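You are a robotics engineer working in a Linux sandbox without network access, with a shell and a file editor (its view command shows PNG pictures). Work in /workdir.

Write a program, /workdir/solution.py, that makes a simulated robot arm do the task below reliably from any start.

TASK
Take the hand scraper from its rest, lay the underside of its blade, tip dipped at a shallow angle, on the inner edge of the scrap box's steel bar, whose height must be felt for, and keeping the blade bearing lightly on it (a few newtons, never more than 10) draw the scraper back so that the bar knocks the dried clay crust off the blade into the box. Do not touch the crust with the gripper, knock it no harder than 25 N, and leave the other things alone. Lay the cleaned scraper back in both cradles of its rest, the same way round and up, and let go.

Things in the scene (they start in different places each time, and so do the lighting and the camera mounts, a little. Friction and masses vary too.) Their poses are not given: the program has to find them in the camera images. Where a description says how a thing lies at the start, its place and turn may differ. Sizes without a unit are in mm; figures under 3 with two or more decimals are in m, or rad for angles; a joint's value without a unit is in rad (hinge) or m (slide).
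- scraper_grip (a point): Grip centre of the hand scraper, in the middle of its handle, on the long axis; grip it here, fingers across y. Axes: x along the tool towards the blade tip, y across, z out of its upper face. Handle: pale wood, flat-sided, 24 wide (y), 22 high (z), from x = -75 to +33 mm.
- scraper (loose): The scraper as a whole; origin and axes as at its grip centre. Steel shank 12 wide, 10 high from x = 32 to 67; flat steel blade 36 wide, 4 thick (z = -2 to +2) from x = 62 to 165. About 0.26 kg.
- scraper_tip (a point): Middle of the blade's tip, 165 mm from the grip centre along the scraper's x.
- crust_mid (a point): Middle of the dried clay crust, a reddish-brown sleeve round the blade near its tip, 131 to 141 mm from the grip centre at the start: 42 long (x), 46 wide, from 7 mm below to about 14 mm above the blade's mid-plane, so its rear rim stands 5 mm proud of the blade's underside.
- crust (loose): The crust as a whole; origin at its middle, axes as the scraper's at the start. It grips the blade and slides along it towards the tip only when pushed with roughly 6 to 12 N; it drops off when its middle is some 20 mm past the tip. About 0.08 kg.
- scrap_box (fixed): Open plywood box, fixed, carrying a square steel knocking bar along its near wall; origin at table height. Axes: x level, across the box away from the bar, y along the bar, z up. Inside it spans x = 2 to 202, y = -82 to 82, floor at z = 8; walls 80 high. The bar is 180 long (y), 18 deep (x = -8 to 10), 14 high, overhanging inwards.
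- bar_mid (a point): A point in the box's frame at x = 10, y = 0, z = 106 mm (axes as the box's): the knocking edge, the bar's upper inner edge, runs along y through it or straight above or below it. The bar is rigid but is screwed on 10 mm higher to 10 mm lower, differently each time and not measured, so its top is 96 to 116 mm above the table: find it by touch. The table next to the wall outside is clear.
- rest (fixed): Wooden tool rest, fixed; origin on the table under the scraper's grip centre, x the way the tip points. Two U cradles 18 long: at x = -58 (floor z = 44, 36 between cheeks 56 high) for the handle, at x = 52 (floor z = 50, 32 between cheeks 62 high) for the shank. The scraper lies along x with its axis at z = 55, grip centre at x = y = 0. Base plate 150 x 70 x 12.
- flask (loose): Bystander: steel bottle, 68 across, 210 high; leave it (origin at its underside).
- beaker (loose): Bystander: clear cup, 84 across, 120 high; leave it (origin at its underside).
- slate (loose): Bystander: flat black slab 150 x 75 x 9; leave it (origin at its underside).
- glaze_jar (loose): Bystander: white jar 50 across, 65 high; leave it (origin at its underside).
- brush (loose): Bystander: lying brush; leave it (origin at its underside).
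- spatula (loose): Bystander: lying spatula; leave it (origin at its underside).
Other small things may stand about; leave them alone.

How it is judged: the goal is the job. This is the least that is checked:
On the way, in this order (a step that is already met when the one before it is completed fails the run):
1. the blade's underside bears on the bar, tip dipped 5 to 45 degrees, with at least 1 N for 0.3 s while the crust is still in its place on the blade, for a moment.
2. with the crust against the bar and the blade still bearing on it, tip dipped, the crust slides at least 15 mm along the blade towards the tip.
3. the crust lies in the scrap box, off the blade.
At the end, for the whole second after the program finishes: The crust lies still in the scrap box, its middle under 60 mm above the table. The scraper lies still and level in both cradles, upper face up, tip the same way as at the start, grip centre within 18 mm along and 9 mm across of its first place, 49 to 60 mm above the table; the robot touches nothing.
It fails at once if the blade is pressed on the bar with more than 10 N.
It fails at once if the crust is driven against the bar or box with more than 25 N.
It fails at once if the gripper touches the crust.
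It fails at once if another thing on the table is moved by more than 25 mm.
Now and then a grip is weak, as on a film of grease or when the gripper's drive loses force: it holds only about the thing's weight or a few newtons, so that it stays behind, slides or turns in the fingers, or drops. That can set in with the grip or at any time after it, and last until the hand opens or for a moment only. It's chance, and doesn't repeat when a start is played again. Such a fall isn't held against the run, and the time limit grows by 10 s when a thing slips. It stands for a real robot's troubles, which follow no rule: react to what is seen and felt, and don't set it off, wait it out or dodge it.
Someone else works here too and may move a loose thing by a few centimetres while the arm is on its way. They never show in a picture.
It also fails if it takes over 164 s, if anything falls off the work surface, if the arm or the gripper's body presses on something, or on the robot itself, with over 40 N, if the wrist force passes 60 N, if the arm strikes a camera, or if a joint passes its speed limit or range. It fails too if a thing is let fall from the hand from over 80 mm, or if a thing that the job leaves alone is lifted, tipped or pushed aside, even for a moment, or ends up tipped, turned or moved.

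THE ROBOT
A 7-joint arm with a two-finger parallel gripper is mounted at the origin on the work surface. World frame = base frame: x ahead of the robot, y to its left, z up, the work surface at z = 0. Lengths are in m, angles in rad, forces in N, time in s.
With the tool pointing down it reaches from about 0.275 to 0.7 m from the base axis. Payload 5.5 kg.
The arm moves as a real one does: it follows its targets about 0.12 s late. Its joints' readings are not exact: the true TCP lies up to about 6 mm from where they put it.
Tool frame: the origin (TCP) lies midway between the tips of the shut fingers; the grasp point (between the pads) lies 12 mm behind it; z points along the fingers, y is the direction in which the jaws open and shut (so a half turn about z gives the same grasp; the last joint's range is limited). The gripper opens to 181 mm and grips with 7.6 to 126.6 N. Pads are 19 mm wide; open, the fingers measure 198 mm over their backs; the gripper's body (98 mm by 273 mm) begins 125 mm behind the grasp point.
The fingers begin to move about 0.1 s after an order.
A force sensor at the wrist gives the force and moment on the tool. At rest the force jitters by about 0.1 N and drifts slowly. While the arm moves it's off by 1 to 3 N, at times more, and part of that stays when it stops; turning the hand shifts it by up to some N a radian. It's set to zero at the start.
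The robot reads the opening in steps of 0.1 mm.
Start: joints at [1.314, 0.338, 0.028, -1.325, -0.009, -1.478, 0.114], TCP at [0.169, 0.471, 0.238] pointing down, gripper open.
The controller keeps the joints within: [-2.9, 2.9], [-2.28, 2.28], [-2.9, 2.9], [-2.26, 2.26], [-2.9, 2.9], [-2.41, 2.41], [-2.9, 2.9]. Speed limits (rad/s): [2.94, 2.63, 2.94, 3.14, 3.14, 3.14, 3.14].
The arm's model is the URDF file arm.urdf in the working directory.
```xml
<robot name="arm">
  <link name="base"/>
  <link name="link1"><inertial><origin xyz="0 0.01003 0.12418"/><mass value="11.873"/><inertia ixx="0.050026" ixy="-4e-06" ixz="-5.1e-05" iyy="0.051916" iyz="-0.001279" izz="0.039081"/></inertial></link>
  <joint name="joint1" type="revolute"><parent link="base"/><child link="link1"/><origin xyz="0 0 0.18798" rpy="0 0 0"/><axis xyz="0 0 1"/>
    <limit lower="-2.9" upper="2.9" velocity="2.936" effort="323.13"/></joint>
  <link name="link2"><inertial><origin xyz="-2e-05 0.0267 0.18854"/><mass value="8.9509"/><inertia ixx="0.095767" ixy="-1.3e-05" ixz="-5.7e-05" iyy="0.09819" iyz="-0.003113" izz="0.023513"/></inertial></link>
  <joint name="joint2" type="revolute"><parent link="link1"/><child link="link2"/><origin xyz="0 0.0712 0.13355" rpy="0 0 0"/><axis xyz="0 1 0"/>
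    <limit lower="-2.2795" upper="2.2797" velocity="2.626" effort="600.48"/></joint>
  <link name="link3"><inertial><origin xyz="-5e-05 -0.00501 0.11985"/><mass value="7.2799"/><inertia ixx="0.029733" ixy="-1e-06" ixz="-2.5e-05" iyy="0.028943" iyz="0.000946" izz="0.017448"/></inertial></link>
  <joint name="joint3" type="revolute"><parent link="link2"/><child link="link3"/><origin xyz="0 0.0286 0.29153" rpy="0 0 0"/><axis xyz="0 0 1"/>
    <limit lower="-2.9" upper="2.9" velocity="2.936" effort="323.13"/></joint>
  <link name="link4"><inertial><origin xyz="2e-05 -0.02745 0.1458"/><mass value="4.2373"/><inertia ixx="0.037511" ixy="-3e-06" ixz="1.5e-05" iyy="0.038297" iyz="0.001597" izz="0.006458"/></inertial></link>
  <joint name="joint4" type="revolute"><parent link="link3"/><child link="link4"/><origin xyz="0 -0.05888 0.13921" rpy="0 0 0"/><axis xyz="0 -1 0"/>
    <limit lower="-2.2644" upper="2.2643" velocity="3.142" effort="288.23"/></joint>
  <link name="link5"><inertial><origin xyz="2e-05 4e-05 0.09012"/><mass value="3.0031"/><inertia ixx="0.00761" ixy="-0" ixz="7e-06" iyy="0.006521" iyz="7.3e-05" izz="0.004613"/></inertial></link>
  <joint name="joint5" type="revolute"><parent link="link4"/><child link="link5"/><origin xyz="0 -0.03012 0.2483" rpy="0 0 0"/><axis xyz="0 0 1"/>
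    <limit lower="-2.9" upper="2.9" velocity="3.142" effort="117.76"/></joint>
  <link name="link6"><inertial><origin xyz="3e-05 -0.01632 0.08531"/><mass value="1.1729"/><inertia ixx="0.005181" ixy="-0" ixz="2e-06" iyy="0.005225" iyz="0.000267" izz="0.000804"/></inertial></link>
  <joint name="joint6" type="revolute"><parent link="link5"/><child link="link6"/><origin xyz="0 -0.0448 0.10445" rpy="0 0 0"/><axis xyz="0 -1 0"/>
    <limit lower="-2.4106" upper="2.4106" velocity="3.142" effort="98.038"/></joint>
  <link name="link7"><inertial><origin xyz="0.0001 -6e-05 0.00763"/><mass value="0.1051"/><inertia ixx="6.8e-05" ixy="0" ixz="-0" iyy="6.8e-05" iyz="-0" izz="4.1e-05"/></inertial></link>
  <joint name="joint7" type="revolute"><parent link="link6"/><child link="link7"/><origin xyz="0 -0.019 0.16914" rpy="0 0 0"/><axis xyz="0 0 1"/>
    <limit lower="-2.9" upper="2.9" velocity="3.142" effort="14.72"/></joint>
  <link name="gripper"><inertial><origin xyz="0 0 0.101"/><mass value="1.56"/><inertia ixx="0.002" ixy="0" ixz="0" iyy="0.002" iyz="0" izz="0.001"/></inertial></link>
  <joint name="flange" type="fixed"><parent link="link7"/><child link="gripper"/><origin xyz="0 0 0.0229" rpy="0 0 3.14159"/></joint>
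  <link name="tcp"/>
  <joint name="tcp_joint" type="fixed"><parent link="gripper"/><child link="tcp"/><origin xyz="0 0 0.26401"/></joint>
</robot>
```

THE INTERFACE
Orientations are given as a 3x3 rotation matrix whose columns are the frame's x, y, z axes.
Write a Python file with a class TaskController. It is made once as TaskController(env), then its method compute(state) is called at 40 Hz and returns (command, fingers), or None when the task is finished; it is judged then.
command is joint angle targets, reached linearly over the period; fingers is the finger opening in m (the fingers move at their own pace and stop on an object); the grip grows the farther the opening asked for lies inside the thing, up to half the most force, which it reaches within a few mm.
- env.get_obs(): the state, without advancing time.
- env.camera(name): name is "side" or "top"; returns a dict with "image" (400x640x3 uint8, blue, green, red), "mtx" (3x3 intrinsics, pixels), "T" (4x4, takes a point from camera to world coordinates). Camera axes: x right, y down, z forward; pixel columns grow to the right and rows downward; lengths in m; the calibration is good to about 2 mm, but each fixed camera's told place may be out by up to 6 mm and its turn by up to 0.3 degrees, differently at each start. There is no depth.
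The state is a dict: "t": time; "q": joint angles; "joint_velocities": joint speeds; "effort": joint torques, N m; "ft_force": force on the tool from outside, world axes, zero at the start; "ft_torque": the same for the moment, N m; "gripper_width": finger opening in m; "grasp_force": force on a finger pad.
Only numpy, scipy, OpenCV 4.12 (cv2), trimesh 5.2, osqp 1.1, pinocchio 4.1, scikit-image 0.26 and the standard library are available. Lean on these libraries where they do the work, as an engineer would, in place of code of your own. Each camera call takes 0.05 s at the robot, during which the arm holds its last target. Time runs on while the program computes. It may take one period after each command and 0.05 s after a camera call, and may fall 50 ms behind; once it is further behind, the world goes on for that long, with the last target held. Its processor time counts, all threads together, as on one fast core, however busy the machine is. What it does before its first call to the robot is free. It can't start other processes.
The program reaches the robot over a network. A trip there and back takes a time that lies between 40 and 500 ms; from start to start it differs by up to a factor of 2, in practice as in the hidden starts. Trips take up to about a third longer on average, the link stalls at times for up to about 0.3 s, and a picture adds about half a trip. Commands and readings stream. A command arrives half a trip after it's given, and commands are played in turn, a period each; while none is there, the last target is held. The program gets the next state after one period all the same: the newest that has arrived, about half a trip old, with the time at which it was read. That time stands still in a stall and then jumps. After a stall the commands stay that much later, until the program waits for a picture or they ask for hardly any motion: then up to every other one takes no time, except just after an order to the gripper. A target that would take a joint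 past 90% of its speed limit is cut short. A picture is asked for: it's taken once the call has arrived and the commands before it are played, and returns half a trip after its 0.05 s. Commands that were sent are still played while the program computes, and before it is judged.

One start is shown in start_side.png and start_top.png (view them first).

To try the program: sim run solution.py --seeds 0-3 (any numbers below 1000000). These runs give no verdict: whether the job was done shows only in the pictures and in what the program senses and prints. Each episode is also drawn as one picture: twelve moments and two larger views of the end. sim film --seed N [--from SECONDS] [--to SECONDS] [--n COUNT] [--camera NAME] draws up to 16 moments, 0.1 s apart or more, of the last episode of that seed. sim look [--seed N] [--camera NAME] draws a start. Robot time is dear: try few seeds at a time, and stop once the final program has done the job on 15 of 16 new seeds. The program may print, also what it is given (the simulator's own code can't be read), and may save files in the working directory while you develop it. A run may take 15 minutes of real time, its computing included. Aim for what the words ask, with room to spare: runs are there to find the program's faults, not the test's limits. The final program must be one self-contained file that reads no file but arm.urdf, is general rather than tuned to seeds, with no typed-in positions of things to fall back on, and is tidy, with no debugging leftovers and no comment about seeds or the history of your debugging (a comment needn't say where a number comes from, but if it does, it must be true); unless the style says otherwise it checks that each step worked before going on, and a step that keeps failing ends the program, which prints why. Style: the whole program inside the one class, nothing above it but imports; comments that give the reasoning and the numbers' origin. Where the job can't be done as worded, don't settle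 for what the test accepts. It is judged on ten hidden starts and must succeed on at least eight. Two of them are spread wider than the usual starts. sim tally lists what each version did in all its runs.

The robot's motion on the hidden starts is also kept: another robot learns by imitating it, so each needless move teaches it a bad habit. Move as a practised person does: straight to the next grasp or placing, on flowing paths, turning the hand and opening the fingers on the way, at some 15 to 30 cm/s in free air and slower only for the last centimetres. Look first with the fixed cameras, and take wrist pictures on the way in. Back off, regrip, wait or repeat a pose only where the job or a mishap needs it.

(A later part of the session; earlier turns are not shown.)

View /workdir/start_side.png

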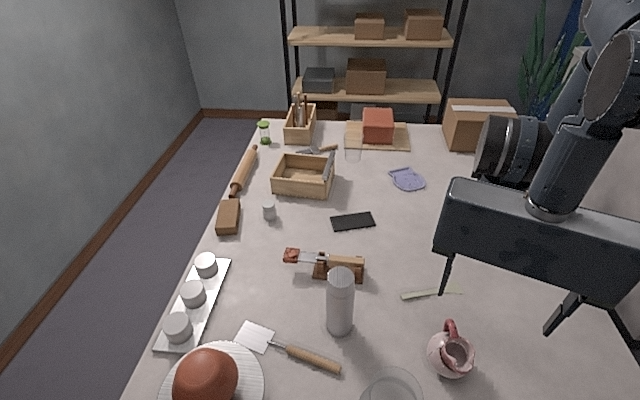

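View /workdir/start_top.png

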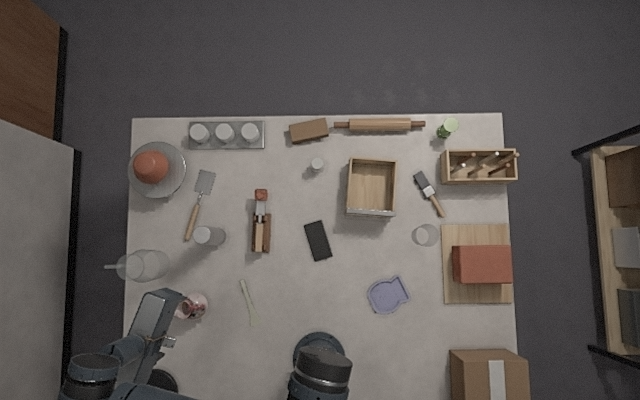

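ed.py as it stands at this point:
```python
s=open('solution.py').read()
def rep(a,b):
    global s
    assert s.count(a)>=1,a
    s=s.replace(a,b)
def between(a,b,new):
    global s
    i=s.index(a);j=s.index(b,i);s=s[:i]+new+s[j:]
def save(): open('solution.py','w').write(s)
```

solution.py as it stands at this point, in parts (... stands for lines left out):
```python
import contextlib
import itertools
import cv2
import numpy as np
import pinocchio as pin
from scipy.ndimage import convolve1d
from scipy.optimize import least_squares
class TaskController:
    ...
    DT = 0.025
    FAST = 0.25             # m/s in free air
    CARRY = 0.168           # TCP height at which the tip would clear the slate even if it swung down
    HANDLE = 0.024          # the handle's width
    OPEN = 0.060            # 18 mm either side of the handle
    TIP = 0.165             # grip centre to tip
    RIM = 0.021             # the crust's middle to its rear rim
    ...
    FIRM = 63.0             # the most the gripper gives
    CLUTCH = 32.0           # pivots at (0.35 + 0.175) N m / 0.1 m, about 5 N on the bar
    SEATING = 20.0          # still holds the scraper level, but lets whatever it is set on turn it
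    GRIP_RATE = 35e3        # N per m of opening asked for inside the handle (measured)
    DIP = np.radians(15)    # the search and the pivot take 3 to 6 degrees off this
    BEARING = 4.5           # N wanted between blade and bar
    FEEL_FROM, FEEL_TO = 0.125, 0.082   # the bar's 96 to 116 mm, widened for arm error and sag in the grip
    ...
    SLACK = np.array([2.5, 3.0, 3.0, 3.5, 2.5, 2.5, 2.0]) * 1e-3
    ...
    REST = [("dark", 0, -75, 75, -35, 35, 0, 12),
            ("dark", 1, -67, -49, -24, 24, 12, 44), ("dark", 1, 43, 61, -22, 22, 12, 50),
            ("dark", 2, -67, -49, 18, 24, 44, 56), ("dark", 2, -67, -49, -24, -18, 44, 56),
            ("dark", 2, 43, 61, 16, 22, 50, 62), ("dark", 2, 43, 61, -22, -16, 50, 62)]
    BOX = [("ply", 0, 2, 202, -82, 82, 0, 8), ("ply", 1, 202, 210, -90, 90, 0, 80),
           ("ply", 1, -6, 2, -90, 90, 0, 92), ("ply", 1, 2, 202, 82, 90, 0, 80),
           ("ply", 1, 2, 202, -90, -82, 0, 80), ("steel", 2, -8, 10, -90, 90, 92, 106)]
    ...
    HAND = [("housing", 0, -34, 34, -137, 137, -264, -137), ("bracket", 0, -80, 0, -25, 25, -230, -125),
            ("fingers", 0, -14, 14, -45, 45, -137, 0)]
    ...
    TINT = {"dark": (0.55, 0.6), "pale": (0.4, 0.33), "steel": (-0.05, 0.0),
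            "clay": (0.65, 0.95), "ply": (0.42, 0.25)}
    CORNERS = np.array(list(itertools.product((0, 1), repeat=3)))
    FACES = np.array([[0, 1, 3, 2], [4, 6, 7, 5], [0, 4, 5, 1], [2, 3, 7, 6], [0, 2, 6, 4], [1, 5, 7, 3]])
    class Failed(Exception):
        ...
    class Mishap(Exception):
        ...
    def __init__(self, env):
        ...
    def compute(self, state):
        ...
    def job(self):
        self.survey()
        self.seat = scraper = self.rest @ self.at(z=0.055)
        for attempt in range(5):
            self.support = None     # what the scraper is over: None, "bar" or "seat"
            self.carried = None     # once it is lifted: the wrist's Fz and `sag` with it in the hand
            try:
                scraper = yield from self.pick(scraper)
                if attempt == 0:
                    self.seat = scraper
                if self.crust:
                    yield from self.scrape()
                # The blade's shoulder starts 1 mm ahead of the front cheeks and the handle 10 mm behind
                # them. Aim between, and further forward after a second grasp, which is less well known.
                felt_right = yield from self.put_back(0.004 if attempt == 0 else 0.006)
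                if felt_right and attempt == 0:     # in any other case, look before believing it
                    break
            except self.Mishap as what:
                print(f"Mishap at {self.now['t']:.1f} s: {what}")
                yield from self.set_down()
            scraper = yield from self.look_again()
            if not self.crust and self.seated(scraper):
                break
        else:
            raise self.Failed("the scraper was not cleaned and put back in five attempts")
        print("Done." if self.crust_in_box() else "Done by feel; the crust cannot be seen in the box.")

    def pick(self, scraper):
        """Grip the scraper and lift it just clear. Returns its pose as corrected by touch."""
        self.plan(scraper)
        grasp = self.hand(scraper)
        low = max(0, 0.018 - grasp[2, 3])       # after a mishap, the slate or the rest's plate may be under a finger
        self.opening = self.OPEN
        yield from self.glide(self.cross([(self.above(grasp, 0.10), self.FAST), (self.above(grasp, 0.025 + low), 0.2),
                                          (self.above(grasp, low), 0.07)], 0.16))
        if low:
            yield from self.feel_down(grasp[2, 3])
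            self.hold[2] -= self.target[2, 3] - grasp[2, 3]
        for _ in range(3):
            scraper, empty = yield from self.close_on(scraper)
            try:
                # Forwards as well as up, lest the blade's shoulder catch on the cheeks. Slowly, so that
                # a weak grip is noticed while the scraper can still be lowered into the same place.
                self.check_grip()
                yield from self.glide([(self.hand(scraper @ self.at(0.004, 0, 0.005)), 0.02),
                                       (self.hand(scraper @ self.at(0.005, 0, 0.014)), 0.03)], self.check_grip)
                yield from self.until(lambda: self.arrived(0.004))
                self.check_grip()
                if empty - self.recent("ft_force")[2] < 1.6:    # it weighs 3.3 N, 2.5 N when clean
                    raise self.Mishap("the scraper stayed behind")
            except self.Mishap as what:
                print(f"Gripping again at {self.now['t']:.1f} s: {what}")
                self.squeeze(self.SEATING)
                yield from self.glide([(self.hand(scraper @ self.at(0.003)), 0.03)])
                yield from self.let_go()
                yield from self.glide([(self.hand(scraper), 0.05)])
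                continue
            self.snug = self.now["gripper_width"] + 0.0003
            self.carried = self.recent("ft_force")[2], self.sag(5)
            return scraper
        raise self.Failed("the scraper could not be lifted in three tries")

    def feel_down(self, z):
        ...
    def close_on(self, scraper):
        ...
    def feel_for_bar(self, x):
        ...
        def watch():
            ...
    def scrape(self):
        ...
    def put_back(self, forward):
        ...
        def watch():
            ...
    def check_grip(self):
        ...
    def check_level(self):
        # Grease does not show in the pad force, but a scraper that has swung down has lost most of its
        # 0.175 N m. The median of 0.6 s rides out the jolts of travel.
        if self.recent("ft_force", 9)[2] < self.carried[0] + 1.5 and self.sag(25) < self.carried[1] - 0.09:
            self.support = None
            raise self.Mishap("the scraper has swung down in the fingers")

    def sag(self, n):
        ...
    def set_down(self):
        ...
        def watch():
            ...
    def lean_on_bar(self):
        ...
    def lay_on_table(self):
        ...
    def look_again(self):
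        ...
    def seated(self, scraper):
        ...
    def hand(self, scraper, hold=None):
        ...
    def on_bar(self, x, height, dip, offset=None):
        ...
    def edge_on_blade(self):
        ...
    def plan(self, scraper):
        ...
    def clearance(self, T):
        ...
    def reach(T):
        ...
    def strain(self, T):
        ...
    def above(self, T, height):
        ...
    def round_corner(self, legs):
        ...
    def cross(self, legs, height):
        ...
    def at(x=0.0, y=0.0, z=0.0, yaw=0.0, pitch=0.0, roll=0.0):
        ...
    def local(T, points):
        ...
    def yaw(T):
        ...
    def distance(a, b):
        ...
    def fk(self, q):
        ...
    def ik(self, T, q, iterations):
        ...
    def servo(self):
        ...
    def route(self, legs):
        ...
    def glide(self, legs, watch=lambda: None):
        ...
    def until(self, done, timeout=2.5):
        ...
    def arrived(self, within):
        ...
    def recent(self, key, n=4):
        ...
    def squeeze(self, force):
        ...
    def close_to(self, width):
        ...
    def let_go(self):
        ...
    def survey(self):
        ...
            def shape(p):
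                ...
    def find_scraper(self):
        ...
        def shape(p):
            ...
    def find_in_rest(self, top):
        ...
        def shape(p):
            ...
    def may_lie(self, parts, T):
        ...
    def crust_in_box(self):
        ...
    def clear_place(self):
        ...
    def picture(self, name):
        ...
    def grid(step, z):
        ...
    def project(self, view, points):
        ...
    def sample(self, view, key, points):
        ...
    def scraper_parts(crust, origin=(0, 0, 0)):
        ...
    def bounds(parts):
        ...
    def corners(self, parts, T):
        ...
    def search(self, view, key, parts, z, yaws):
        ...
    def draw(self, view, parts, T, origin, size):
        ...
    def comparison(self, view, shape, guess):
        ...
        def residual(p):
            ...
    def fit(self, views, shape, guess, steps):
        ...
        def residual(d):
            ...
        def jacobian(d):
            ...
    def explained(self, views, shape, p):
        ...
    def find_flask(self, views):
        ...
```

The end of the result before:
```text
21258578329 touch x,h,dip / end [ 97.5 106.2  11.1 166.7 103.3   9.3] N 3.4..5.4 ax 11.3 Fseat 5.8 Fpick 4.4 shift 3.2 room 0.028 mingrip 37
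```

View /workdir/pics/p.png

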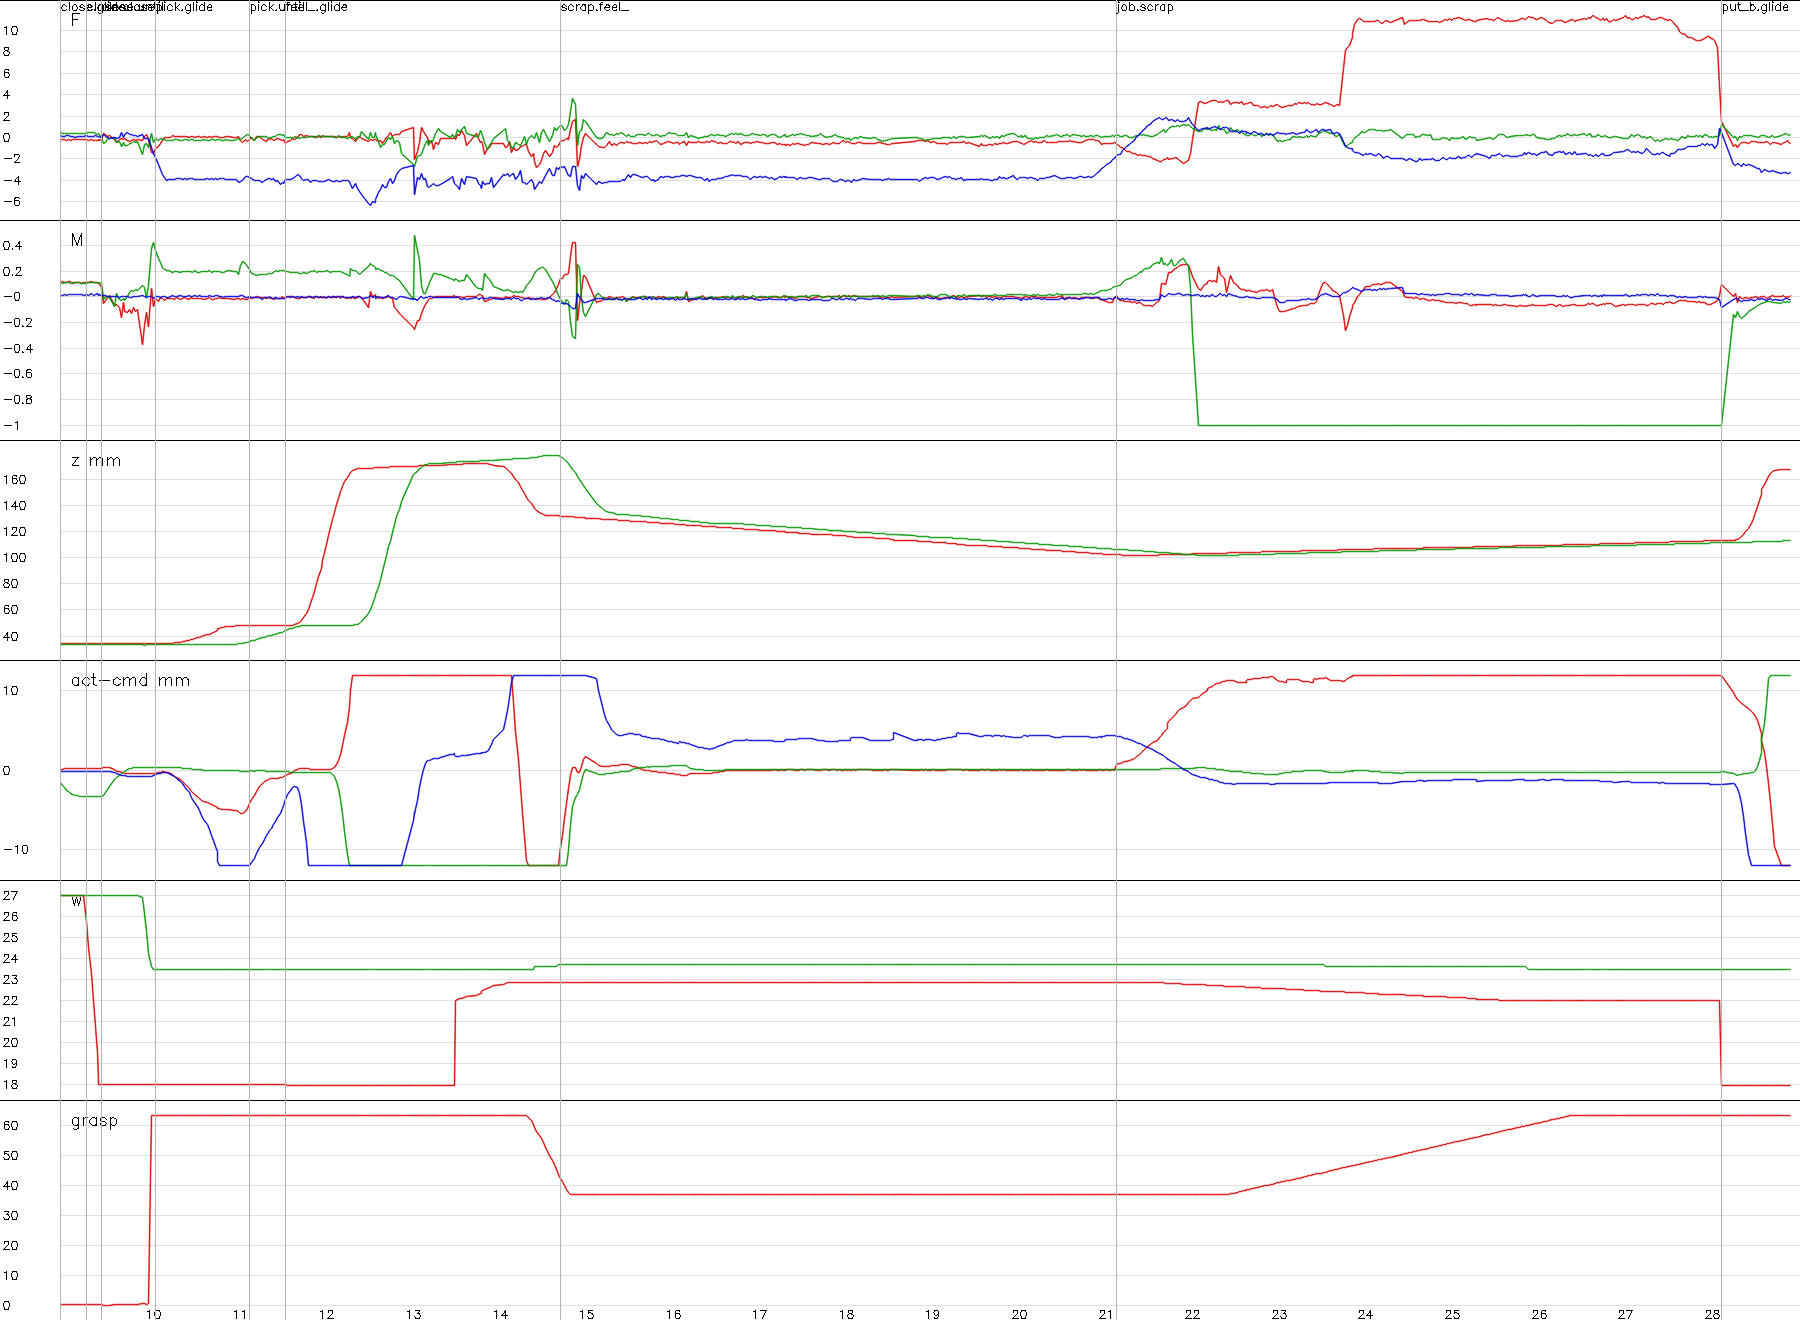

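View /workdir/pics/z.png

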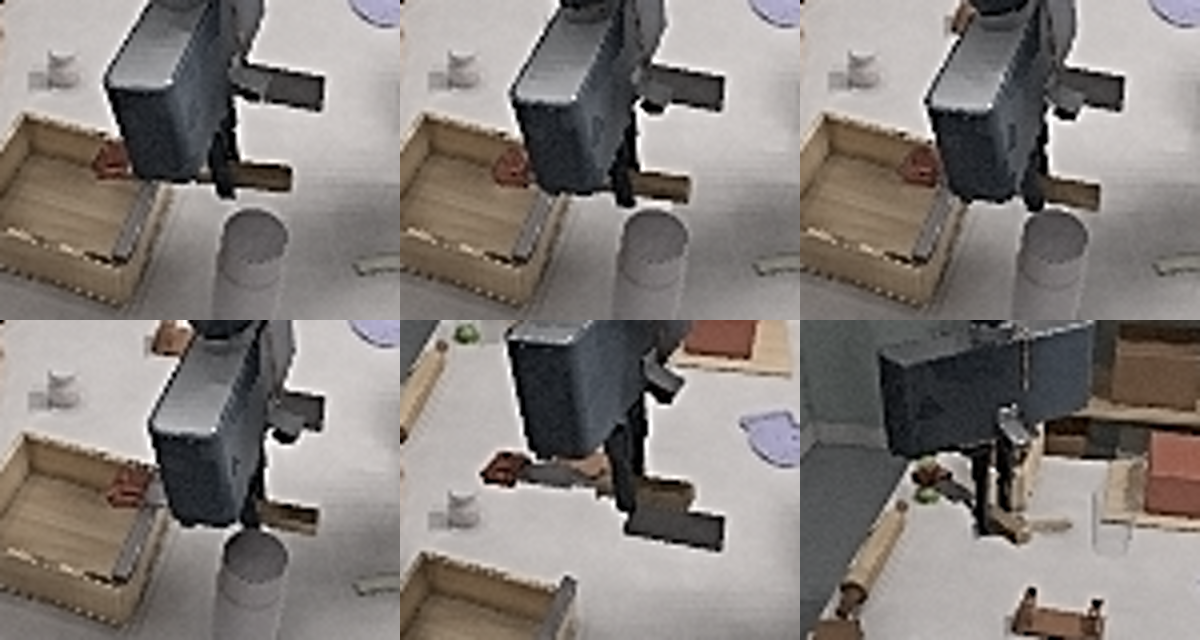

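```bash
cd /workdir && cat > sw.py <<'EOF'
import pickle,glob,numpy as np,pinocchio as pin,solution,os
c=solution.TaskController(None)
np.set_printoptions(precision=3,suppress=True,linewidth=200)
def vel(r):
    J=pin.computeFrameJacobian(c.model,c.data,np.array(r['q']),c.tcp,pin.LOCAL_WORLD_ALIGNED);t=J@np.array(r['joint_velocities'])
    return t[:3]+np.cross(t[3:],-0.13*r['act'][:3,2])
for f in sorted(glob.glob('logs/r*.pkl'),key=os.path.getmtime):
    try: L=pickle.load(open(f,'rb'))['log'];L[0]['stack']
    except Exception: continue
    U=[L[0]]
    for x in L[1:]:
        if x['t']>U[-1]['t']: U.append(x)
    s=np.array([(np.cross(.265*r['act'][:3,2],[0,0,-9.81])-r['ft_torque'])@r['act'][:3,1] for r in U])
    t=np.array([r['t'] for r in U]);V=np.array([vel(r) for r in U]);Fz=np.array([r['ft_force'][2] for r in U])
    inn=np.array(['feel_for_bar' in r['stack'] for r in U]);st=np.flatnonzero(inn[1:]&~inn[:-1])+1
    for k in st:
        e=k
        while e<len(U) and inn[e]: e+=1
        base=np.median(s[k-5:k]);f0=np.median(Fz[k-4:k]);o=[]
        for i in range(k,e):
            if np.median(Fz[i-8:i+1])>f0+1.5: continue
            a=(V[i]-V[i-24])/(t[i]-t[i-24]);R=U[i]['act']
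            comp=np.cross(.265*R[:3,2],-a)@R[:3,1]
            o.append((np.median(s[i-24:i+1])-base,np.mean(s[i-24:i+1])+comp-base,np.median(s[i-40:i+1])-base,t[i]))
        o=np.array(o);print(f[6:-4],'%.0f'%t[k],'min',o[:,:3].min(0),'max',o[:,:3].max(0),'last',o[-30:,0].mean().round(3),'at %.1f'%(o[o[:,0].argmin(),3]-t[k]),U[min(e,len(U)-1)]['stack'][1])
EOF
python sw.py
```

```text
18362486283 11 min [-0.014 -0.022 -0.028] max [0.01  0.046 0.004] last -0.007 at 4.8 scrape
18446712687 9 min [-0.097 -0.126 -0.149] max [0.015 0.012 0.009] last -0.015 at 1.9 set_down
18446712687 33 min [-0.022 -0.047 -0.106] max [0.066 0.018 0.027] last -0.007 at 3.3 scrape
18739062674 10 min [-0.046 -0.087 -0.11 ] max [0.018 0.011 0.003] last -0.018 at 4.2 scrape
18739062674 42 min [-0.036 -0.107 -0.313] max [0.074 0.067 0.06 ] last 0.056 at 0.0 scrape
18778991659 10 min [-0.253 -0.226 -0.181] max [ 0.001  0.02  -0.007] last -0.084 at 1.9 set_down
19538950327 10 min [-0.016 -0.028 -0.009] max [0.017 0.006 0.004] last 0.001 at 1.6 scrape
19539873303 9 min [-0.045 -0.045 -0.043] max [0.029 0.012 0.028] last -0.037 at 6.4 scrape
19541875181 11 min [-0.022 -0.069 -0.161] max [0.026 0.031 0.02 ] last 0.019 at 0.0 scrape
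19549451040 11 min [-0.016 -0.248 -0.071] max [0.035 0.027 0.016] last 0.002 at 0.0 scrape
19576996482 10 min [-0.069 -0.029 -0.028] max [0.013 0.023 0.007] last 0.005 at 1.8 scrape
19584461420 10 min [-0.012 -0.068 -0.041] max [0.028 0.033 0.012] last 0.003 at 1.9 scrape
19586453284 10 min [-0.028 -0.045 -0.028] max [0.008 0.013 0.014] last -0.016 at 2.9 scrape
19590764990 11 min [-0.007 -0.073 -0.006] max [0.032 0.027 0.024] last 0.011 at 1.6 scrape
19696102074 9 min [-0.061 -0.225 -0.32 ] max [0.036 0.031 0.022] last 0.014 at 1.5 scrape
19739146728 10 min [-0.022 -0.051 -0.031] max [0.013 0.026 0.007] last 0.006 at 0.2 scrape
19783429719 10 min [-0.018 -0.015 -0.015] max [0.013 0.014 0.018] last -0.009 at 3.7 scrape
20060439865 9 min [-0.061 -0.04  -0.044] max [0.017 0.021 0.004] last -0.024 at 4.2 scrape
20063546419 9 min [-0.044 -0.024 -0.027] max [0.013 0.012 0.027] last -0.016 at 4.1 scrape
20063713607 10 min [-0.031 -0.032 -0.018] max [0.019 0.097 0.013] last -0.01 at 3.9 scrape
20065647946 9 min [-0.039 -0.03  -0.031] max [0.013 0.043 0.079] last -0.02 at 4.2 scrape
20115802441 11 min [-0.057 -0.054 -0.033] max [0.019 0.025 0.122] last 0.013 at 1.9 scrape
20196924538 9 min [-0.026 -0.076 -0.243] max [0.028 0.022 0.017] last 0.014 at 0.0 scrape
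20293689477 11 min [-0.025 -0.039 -0.02 ] max [0.02  0.021 0.075] last 0.018 at 2.5 set_down
20293689477 33 min [ 0.008 -0.009  0.011] max [0.137 0.159 0.136] last 0.131 at 0.3 scrape
20367540124 10 min [-0.034 -0.078 -0.019] max [0.007 0.02  0.007] last -0.003 at 2.1 scrape
20367540124 40 min [-0.006 -0.011 -0.048] max [0.098 0.097 0.067] last 0.065 at 0.0 scrape
20701566974 9 min [-0.147 -0.107 -0.192] max [ 0.019 -0.002  0.012] last -0.064 at 2.6 set_down
20701566974 40 min [-0.035 -0.02  -0.009] max [0.029 0.027 0.023] last 0.017 at 2.5 scrape
20746288524 9 min [-0.014 -0.074 -0.057] max [0.047 0.029 0.032] last 0.009 at 0.2 scrape
20799107900 15 min [-0.023 -0.108 -0.14 ] max [0.039 0.015 0.025] last 0.006 at 1.8 scrape
20861016588 10 min [-0.221 -0.272 -0.091] max [ 0.035  0.026 -0.049] last -0.064 at 0.6 set_down
20861016588 27 min [-0.07  -0.065 -0.165] max [ 0.067 -0.005 -0.005] last -0.04 at 1.7 scrape
20930753327 10 min [-0.072 -0.115 -0.05 ] max [-0.001  0.008  0.03 ] last -0.026 at 1.6 scrape
21024537725 10 min [-0.07  -0.204 -0.337] max [ 0.007  0.004 -0.   ] last -0.019 at 1.7 scrape
21258578329 12 min [-0.052 -0.044 -0.044] max [0.052 0.02  0.003] last -0.032 at 3.9 scrape
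```

```bash
cd /workdir && sed -i 's/np.mean(s\[i-24:i+1\])+comp-base,np.median(s\[i-40:i+1\])-base/np.median(s[max(k-5,i-40):i+1])-base,np.median(s[max(k-5,i-48):i+1])-base/' sw.py && python sw.py | awk '{print $1,$2,$3,$4,$5,$6,$7,$NF}'
```

```text
18362486283 11 min [-0.014 -0.012 -0.012] max scrape
18446712687 9 min [-0.097 -0.008 -0.008] max set_down
18446712687 33 min [-0.022 -0.021 -0.016] max scrape
18739062674 10 min [-0.046 -0.023 -0.021] max scrape
18739062674 42 min [-0.036 0.009 0.009] max scrape
18778991659 10 min [-0.253 -0.181 -0.08 ] set_down
19538950327 10 min [-0.016 -0.01 -0.01 ] scrape
19539873303 9 min [-0.045 -0.043 -0.042] max scrape
19541875181 11 min [-0.022 -0.014 -0.008] max scrape
19549451040 11 min [-0.016 -0.017 -0.017] max scrape
19576996482 10 min [-0.069 -0.028 -0.021] max scrape
19584461420 10 min [-0.012 -0.01 -0.007] max scrape
19586453284 10 min [-0.028 -0.028 -0.025] max scrape
19590764990 11 min [-0.007 -0.014 -0.014] max scrape
19696102074 9 min [-0.061 -0.029 -0.016] max scrape
19739146728 10 min [-0.022 -0.017 -0.017] max scrape
19783429719 10 min [-0.018 -0.015 -0.015] max scrape
20060439865 9 min [-0.061 -0.044 -0.04 ] scrape
20063546419 9 min [-0.044 -0.027 -0.026] max scrape
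20063713607 10 min [-0.031 -0.018 -0.016] max scrape
20065647946 9 min [-0.039 -0.031 -0.031] max scrape
20115802441 11 min [-0.057 -0.033 -0.024] max scrape
20196924538 9 min [-0.026 -0.019 -0.019] max scrape
20293689477 11 min [-0.025 -0.02 -0.024] max set_down
20293689477 33 min [0.008 0.004 0.004] max scrape
20367540124 10 min [-0.034 -0.019 -0.008] max scrape
20367540124 40 min [-0.006 -0.006 -0.006] max scrape
20701566974 9 min [-0.147 -0.102 -0.068] max set_down
20701566974 40 min [-0.035 -0.008 -0.007] max scrape
20746288524 9 min [-0.014 -0.014 -0.014] max scrape
20799107900 15 min [-0.023 -0.016 -0.014] max scrape
20861016588 10 min [-0.221 -0.212 -0.212] max set_down
20861016588 27 min [-0.07 -0.049 -0.045] max scrape
20930753327 10 min [-0.072 -0.05 -0.027] max scrape
21024537725 10 min [-0.07 -0.033 -0.018] max scrape
21258578329 12 min [-0.052 -0.044 -0.041] max scrape
```

```bash
cd /workdir && cat > e5.py <<'EOF'
from ed import *
rep('''        # 0.175 N m. The median of 0.6 s rides out the jolts of travel.
        if self.recent("ft_force", 9)[2] < self.carried[0] + 1.5 and self.sag(25) < self.carried[1] - 0.09:
''','''        # 0.175 N m. The jolts of travel were seen to shift a second's median by 0.05 N m at most.
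        force, sag, since = self.carried
        if self.recent("ft_force", 9)[2] < force + 1.5 and self.sag(min(41, len(self.readings) - since)) < sag - 0.09:
''')
rep('''self.carried = self.recent("ft_force")[2], self.sag(5)''','''self.carried = self.recent("ft_force")[2], self.sag(5), len(self.readings) - 5''')
rep('''# once it is lifted: the wrist's Fz and `sag` with it in the hand''','''# once it is lifted: the wrist's Fz and `sag` then, and the reading's index''')
save()
EOF
python e5.py; sim run solution.py --seeds 210-217 | tee fin2.txt | grep -v drawn
```

```text
seed 210: ran (28.91 s, 1.12 s of it while the program computed)
  peaks (forces smoothed over 0.04 s; joint_speed as a share of its limit): {'wrist_N': 27.36, 'joint_speed': 0.2}
  printed:
    Crust off. The blade bore with 1.7 to 4.7 N at a dip of 11 degrees, and the crust resisted with up to 8.9 N.
    Done.
seed 211: ran (31.95 s, 0.86 s of it while the program computed)
  peaks (forces smoothed over 0.04 s; joint_speed as a share of its limit): {'wrist_N': 12.01, 'joint_speed': 0.23}
  printed:
    Crust off. The blade bore with 1.7 to 5.6 N at a dip of 10 degrees, and the crust resisted with up to 8.8 N.
    Done.
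seed 212: ran (31.77 s, 0.71 s of it while the program computed)
  peaks (forces smoothed over 0.04 s; joint_speed as a share of its limit): {'wrist_N': 14.13, 'joint_speed': 0.24}
  printed:
    Crust off. The blade bore with 2.0 to 5.5 N at a dip of 10 degrees, and the crust resisted with up to 8.3 N.
    Done.
seed 213: ran (33.04 s, 0.55 s of it while the program computed)
  peaks (forces smoothed over 0.04 s; joint_speed as a share of its limit): {'wrist_N': 11.98, 'joint_speed': 0.22}
  printed:
    Crust off. The blade bore with 1.8 to 5.1 N at a dip of 10 degrees, and the crust resisted with up to 8.8 N.
    Done.
seed 214: ran (91.86 s, 4.82 s of it while the program computed)
  peaks (forces smoothed over 0.04 s; joint_speed as a share of its limit): {'wrist_N': 3.32, 'joint_speed': 0.37}
  printed:
    Mishap at 10.8 s: the fingers closed to 18.0 mm, which is not the handle's width
    Mishap at 28.5 s: the fingers closed to 18.0 mm, which is not the handle's width
    Mishap at 46.1 s: the fingers closed to 18.0 mm, which is not the handle's width
    Mishap at 63.8 s: the fingers closed to 18.0 mm, which is not the handle's width
    Mishap at 81.3 s: the fingers closed to 18.0 mm, which is not the handle's width
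    Stopped: the scraper was not cleaned and put back in five attempts
seed 215: ran (27.64 s, 0.55 s of it while the program computed)
  peaks (forces smoothed over 0.04 s; joint_speed as a share of its limit): {'wrist_N': 12.14, 'joint_speed': 0.27}
  printed:
    Crust off. The blade bore with 2.1 to 5.5 N at a dip of 12 degrees, and the crust resisted with up to 8.9 N.
    Done.
seed 216: ran (30.53 s, 0.52 s of it while the program computed)
  peaks (forces smoothed over 0.04 s; joint_speed as a share of its limit): {'wrist_N': 10.09, 'joint_speed': 0.24}
  printed:
    Crust off. The blade bore with 1.6 to 4.8 N at a dip of 10 degrees, and the crust resisted with up to 6.9 N.
    Done.
seed 217: ran (34.99 s, 0.62 s of it while the program computed)
  peaks (forces smoothed over 0.04 s; joint_speed as a share of its limit): {'wrist_N': 12.09, 'joint_speed': 0.23}
  printed:
    Crust off. The blade bore with 1.5 to 5.4 N at a dip of 9 degrees, and the crust resisted with up to 9.1 N.
    Done.
8 run
```

```bash
cd /workdir && grep drawn fin2.txt; cp $(grep 'seed 214 drawn' fin2.txt | sed 's/.*: //') pics/a.png; cp $(grep 'seed 210 drawn' fin2.txt | sed 's/.*: //') pics/b.png; cat probe.py off.py
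```

View /workdir/pics/a.png

View /workdir/pics/b.png

```text
seed 210 drawn, picture: /workdir/pics/film_84_210.png
seed 211 drawn, picture: /workdir/pics/film_84_211.png
seed 212 drawn, picture: /workdir/pics/film_84_212.png
seed 213 drawn, picture: /workdir/pics/film_84_213.png
seed 214 drawn, picture: /workdir/pics/film_84_214.png
seed 215 drawn, picture: /workdir/pics/film_84_215.png
seed 216 drawn, picture: /workdir/pics/film_84_216.png
seed 217 drawn, picture: /workdir/pics/film_84_217.png
import numpy as np, pickle, time, os
class TaskController:
    def __init__(s, env):
        s.env=env
        o=env.get_obs()
        d={n:env.camera(n) for n in ("top","side")}
        d['obs']=o; d['obs2']=env.get_obs()
        k=len(os.listdir('/workdir/data'))
        pickle.dump(d,open('/workdir/data/cap_%d.pkl'%time.time_ns(),'wb'))
        np.set_printoptions(precision=4,suppress=True)
        print(time.time_ns(),o['t'],d['obs2']['t'])
        if k==0:
            print(o)
            for n in ("top","side"): print(d[n]['mtx'],d[n]['T'])
    def compute(s,st): return None
import solution,time,sys
from util import *
class Env:
    def __init__(s,d): s.d=d
    def camera(s,n): return s.d[n]
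for i in range(16):
    d=load(i);c=solution.TaskController(Env(d));t=time.process_time();r=c.compute(d['obs'])
    print(i,c.rest[:2,3],c.box[:2,3],c.crust.round(4),c.hold,c.offset,'%.3f'%c.clearance(c.hand(c.seat)),c.clear_place()[:2,[0,3]].ravel(),'%.2f'%(time.process_time()-t))
```

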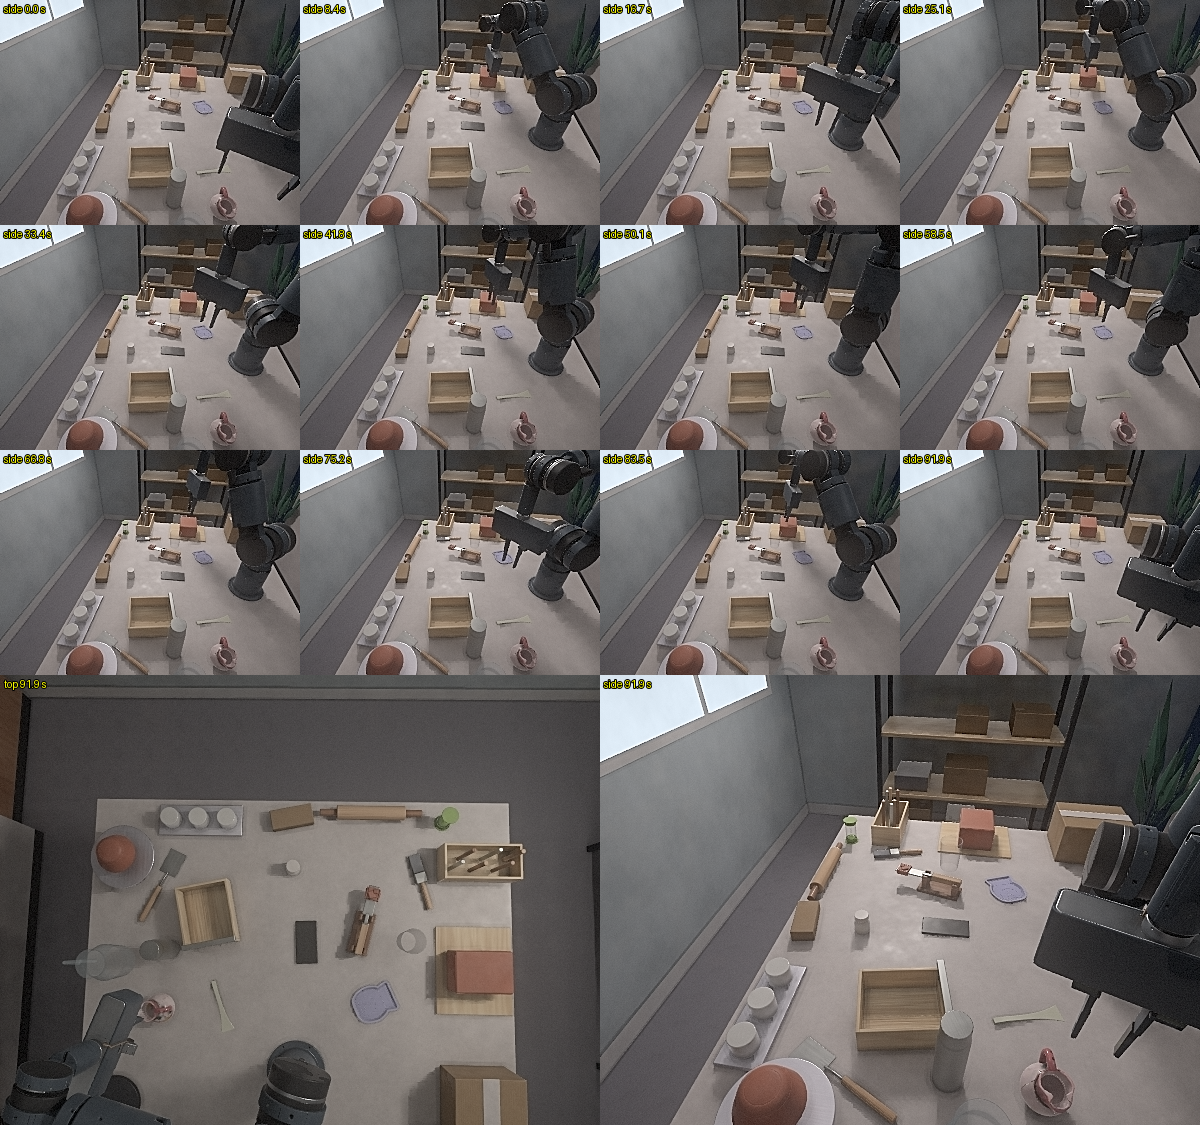

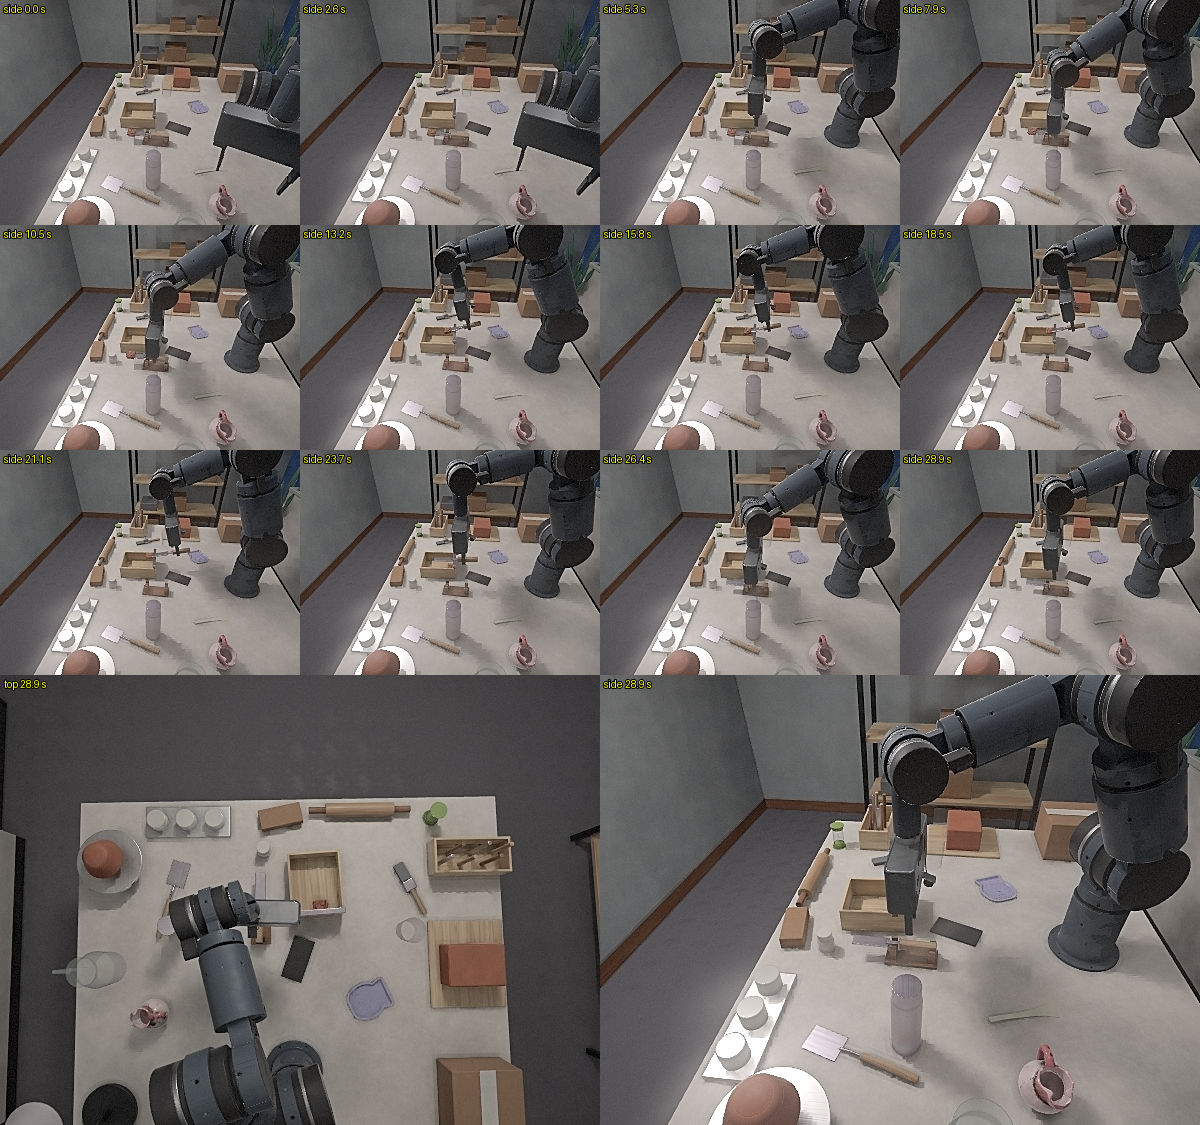

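```bash
cd /workdir && cat util.py; cat > probe.py <<'EOF'
import pickle, time
class TaskController:
    def __init__(s, env):
        d={n:env.camera(n) for n in ("top","side")};d['obs']=env.get_obs();k=time.time_ns()
        pickle.dump(d,open('/workdir/data2/%d.pkl'%k,'wb'));print('CAP',k)
    def compute(s,st): return None
EOF
mkdir -p data2; sim run probe.py --seeds 214,210,300-345 > o1.txt; python - <<'EOF'
import re,os
t=open('/workdir/o1.txt').read()
for a,b in re.findall(r'seed (\d+): .*?CAP (\d+)',t,re.S): os.rename(f'/workdir/data2/{b}.pkl',f'/workdir/data2/s{a}.pkl')
EOF
ls data2 | wc -l; tail -3 o1.txt
```

```text
import pickle,cv2,numpy as np
np.set_printoptions(precision=4,suppress=True,linewidth=200)
def load(i): return pickle.load(open('data/s%d.pkl'%i,'rb'))
def crop(im,u,v,w,h,s,interp=cv2.INTER_CUBIC):
    M=np.array([[s,0,-s*u+w*s/2],[0,s,-s*v+h*s/2]],float)
    return cv2.warpAffine(im,M,(int(w*s),int(h*s)),flags=interp)
def grid(ims,n):
    ims=list(ims)
    while len(ims)%n: ims.append(np.zeros_like(ims[0]))
    return np.vstack([np.hstack(ims[i:i+n]) for i in range(0,len(ims),n)])
48
  printed:
    CAP 1799221549907926397
48 run
```

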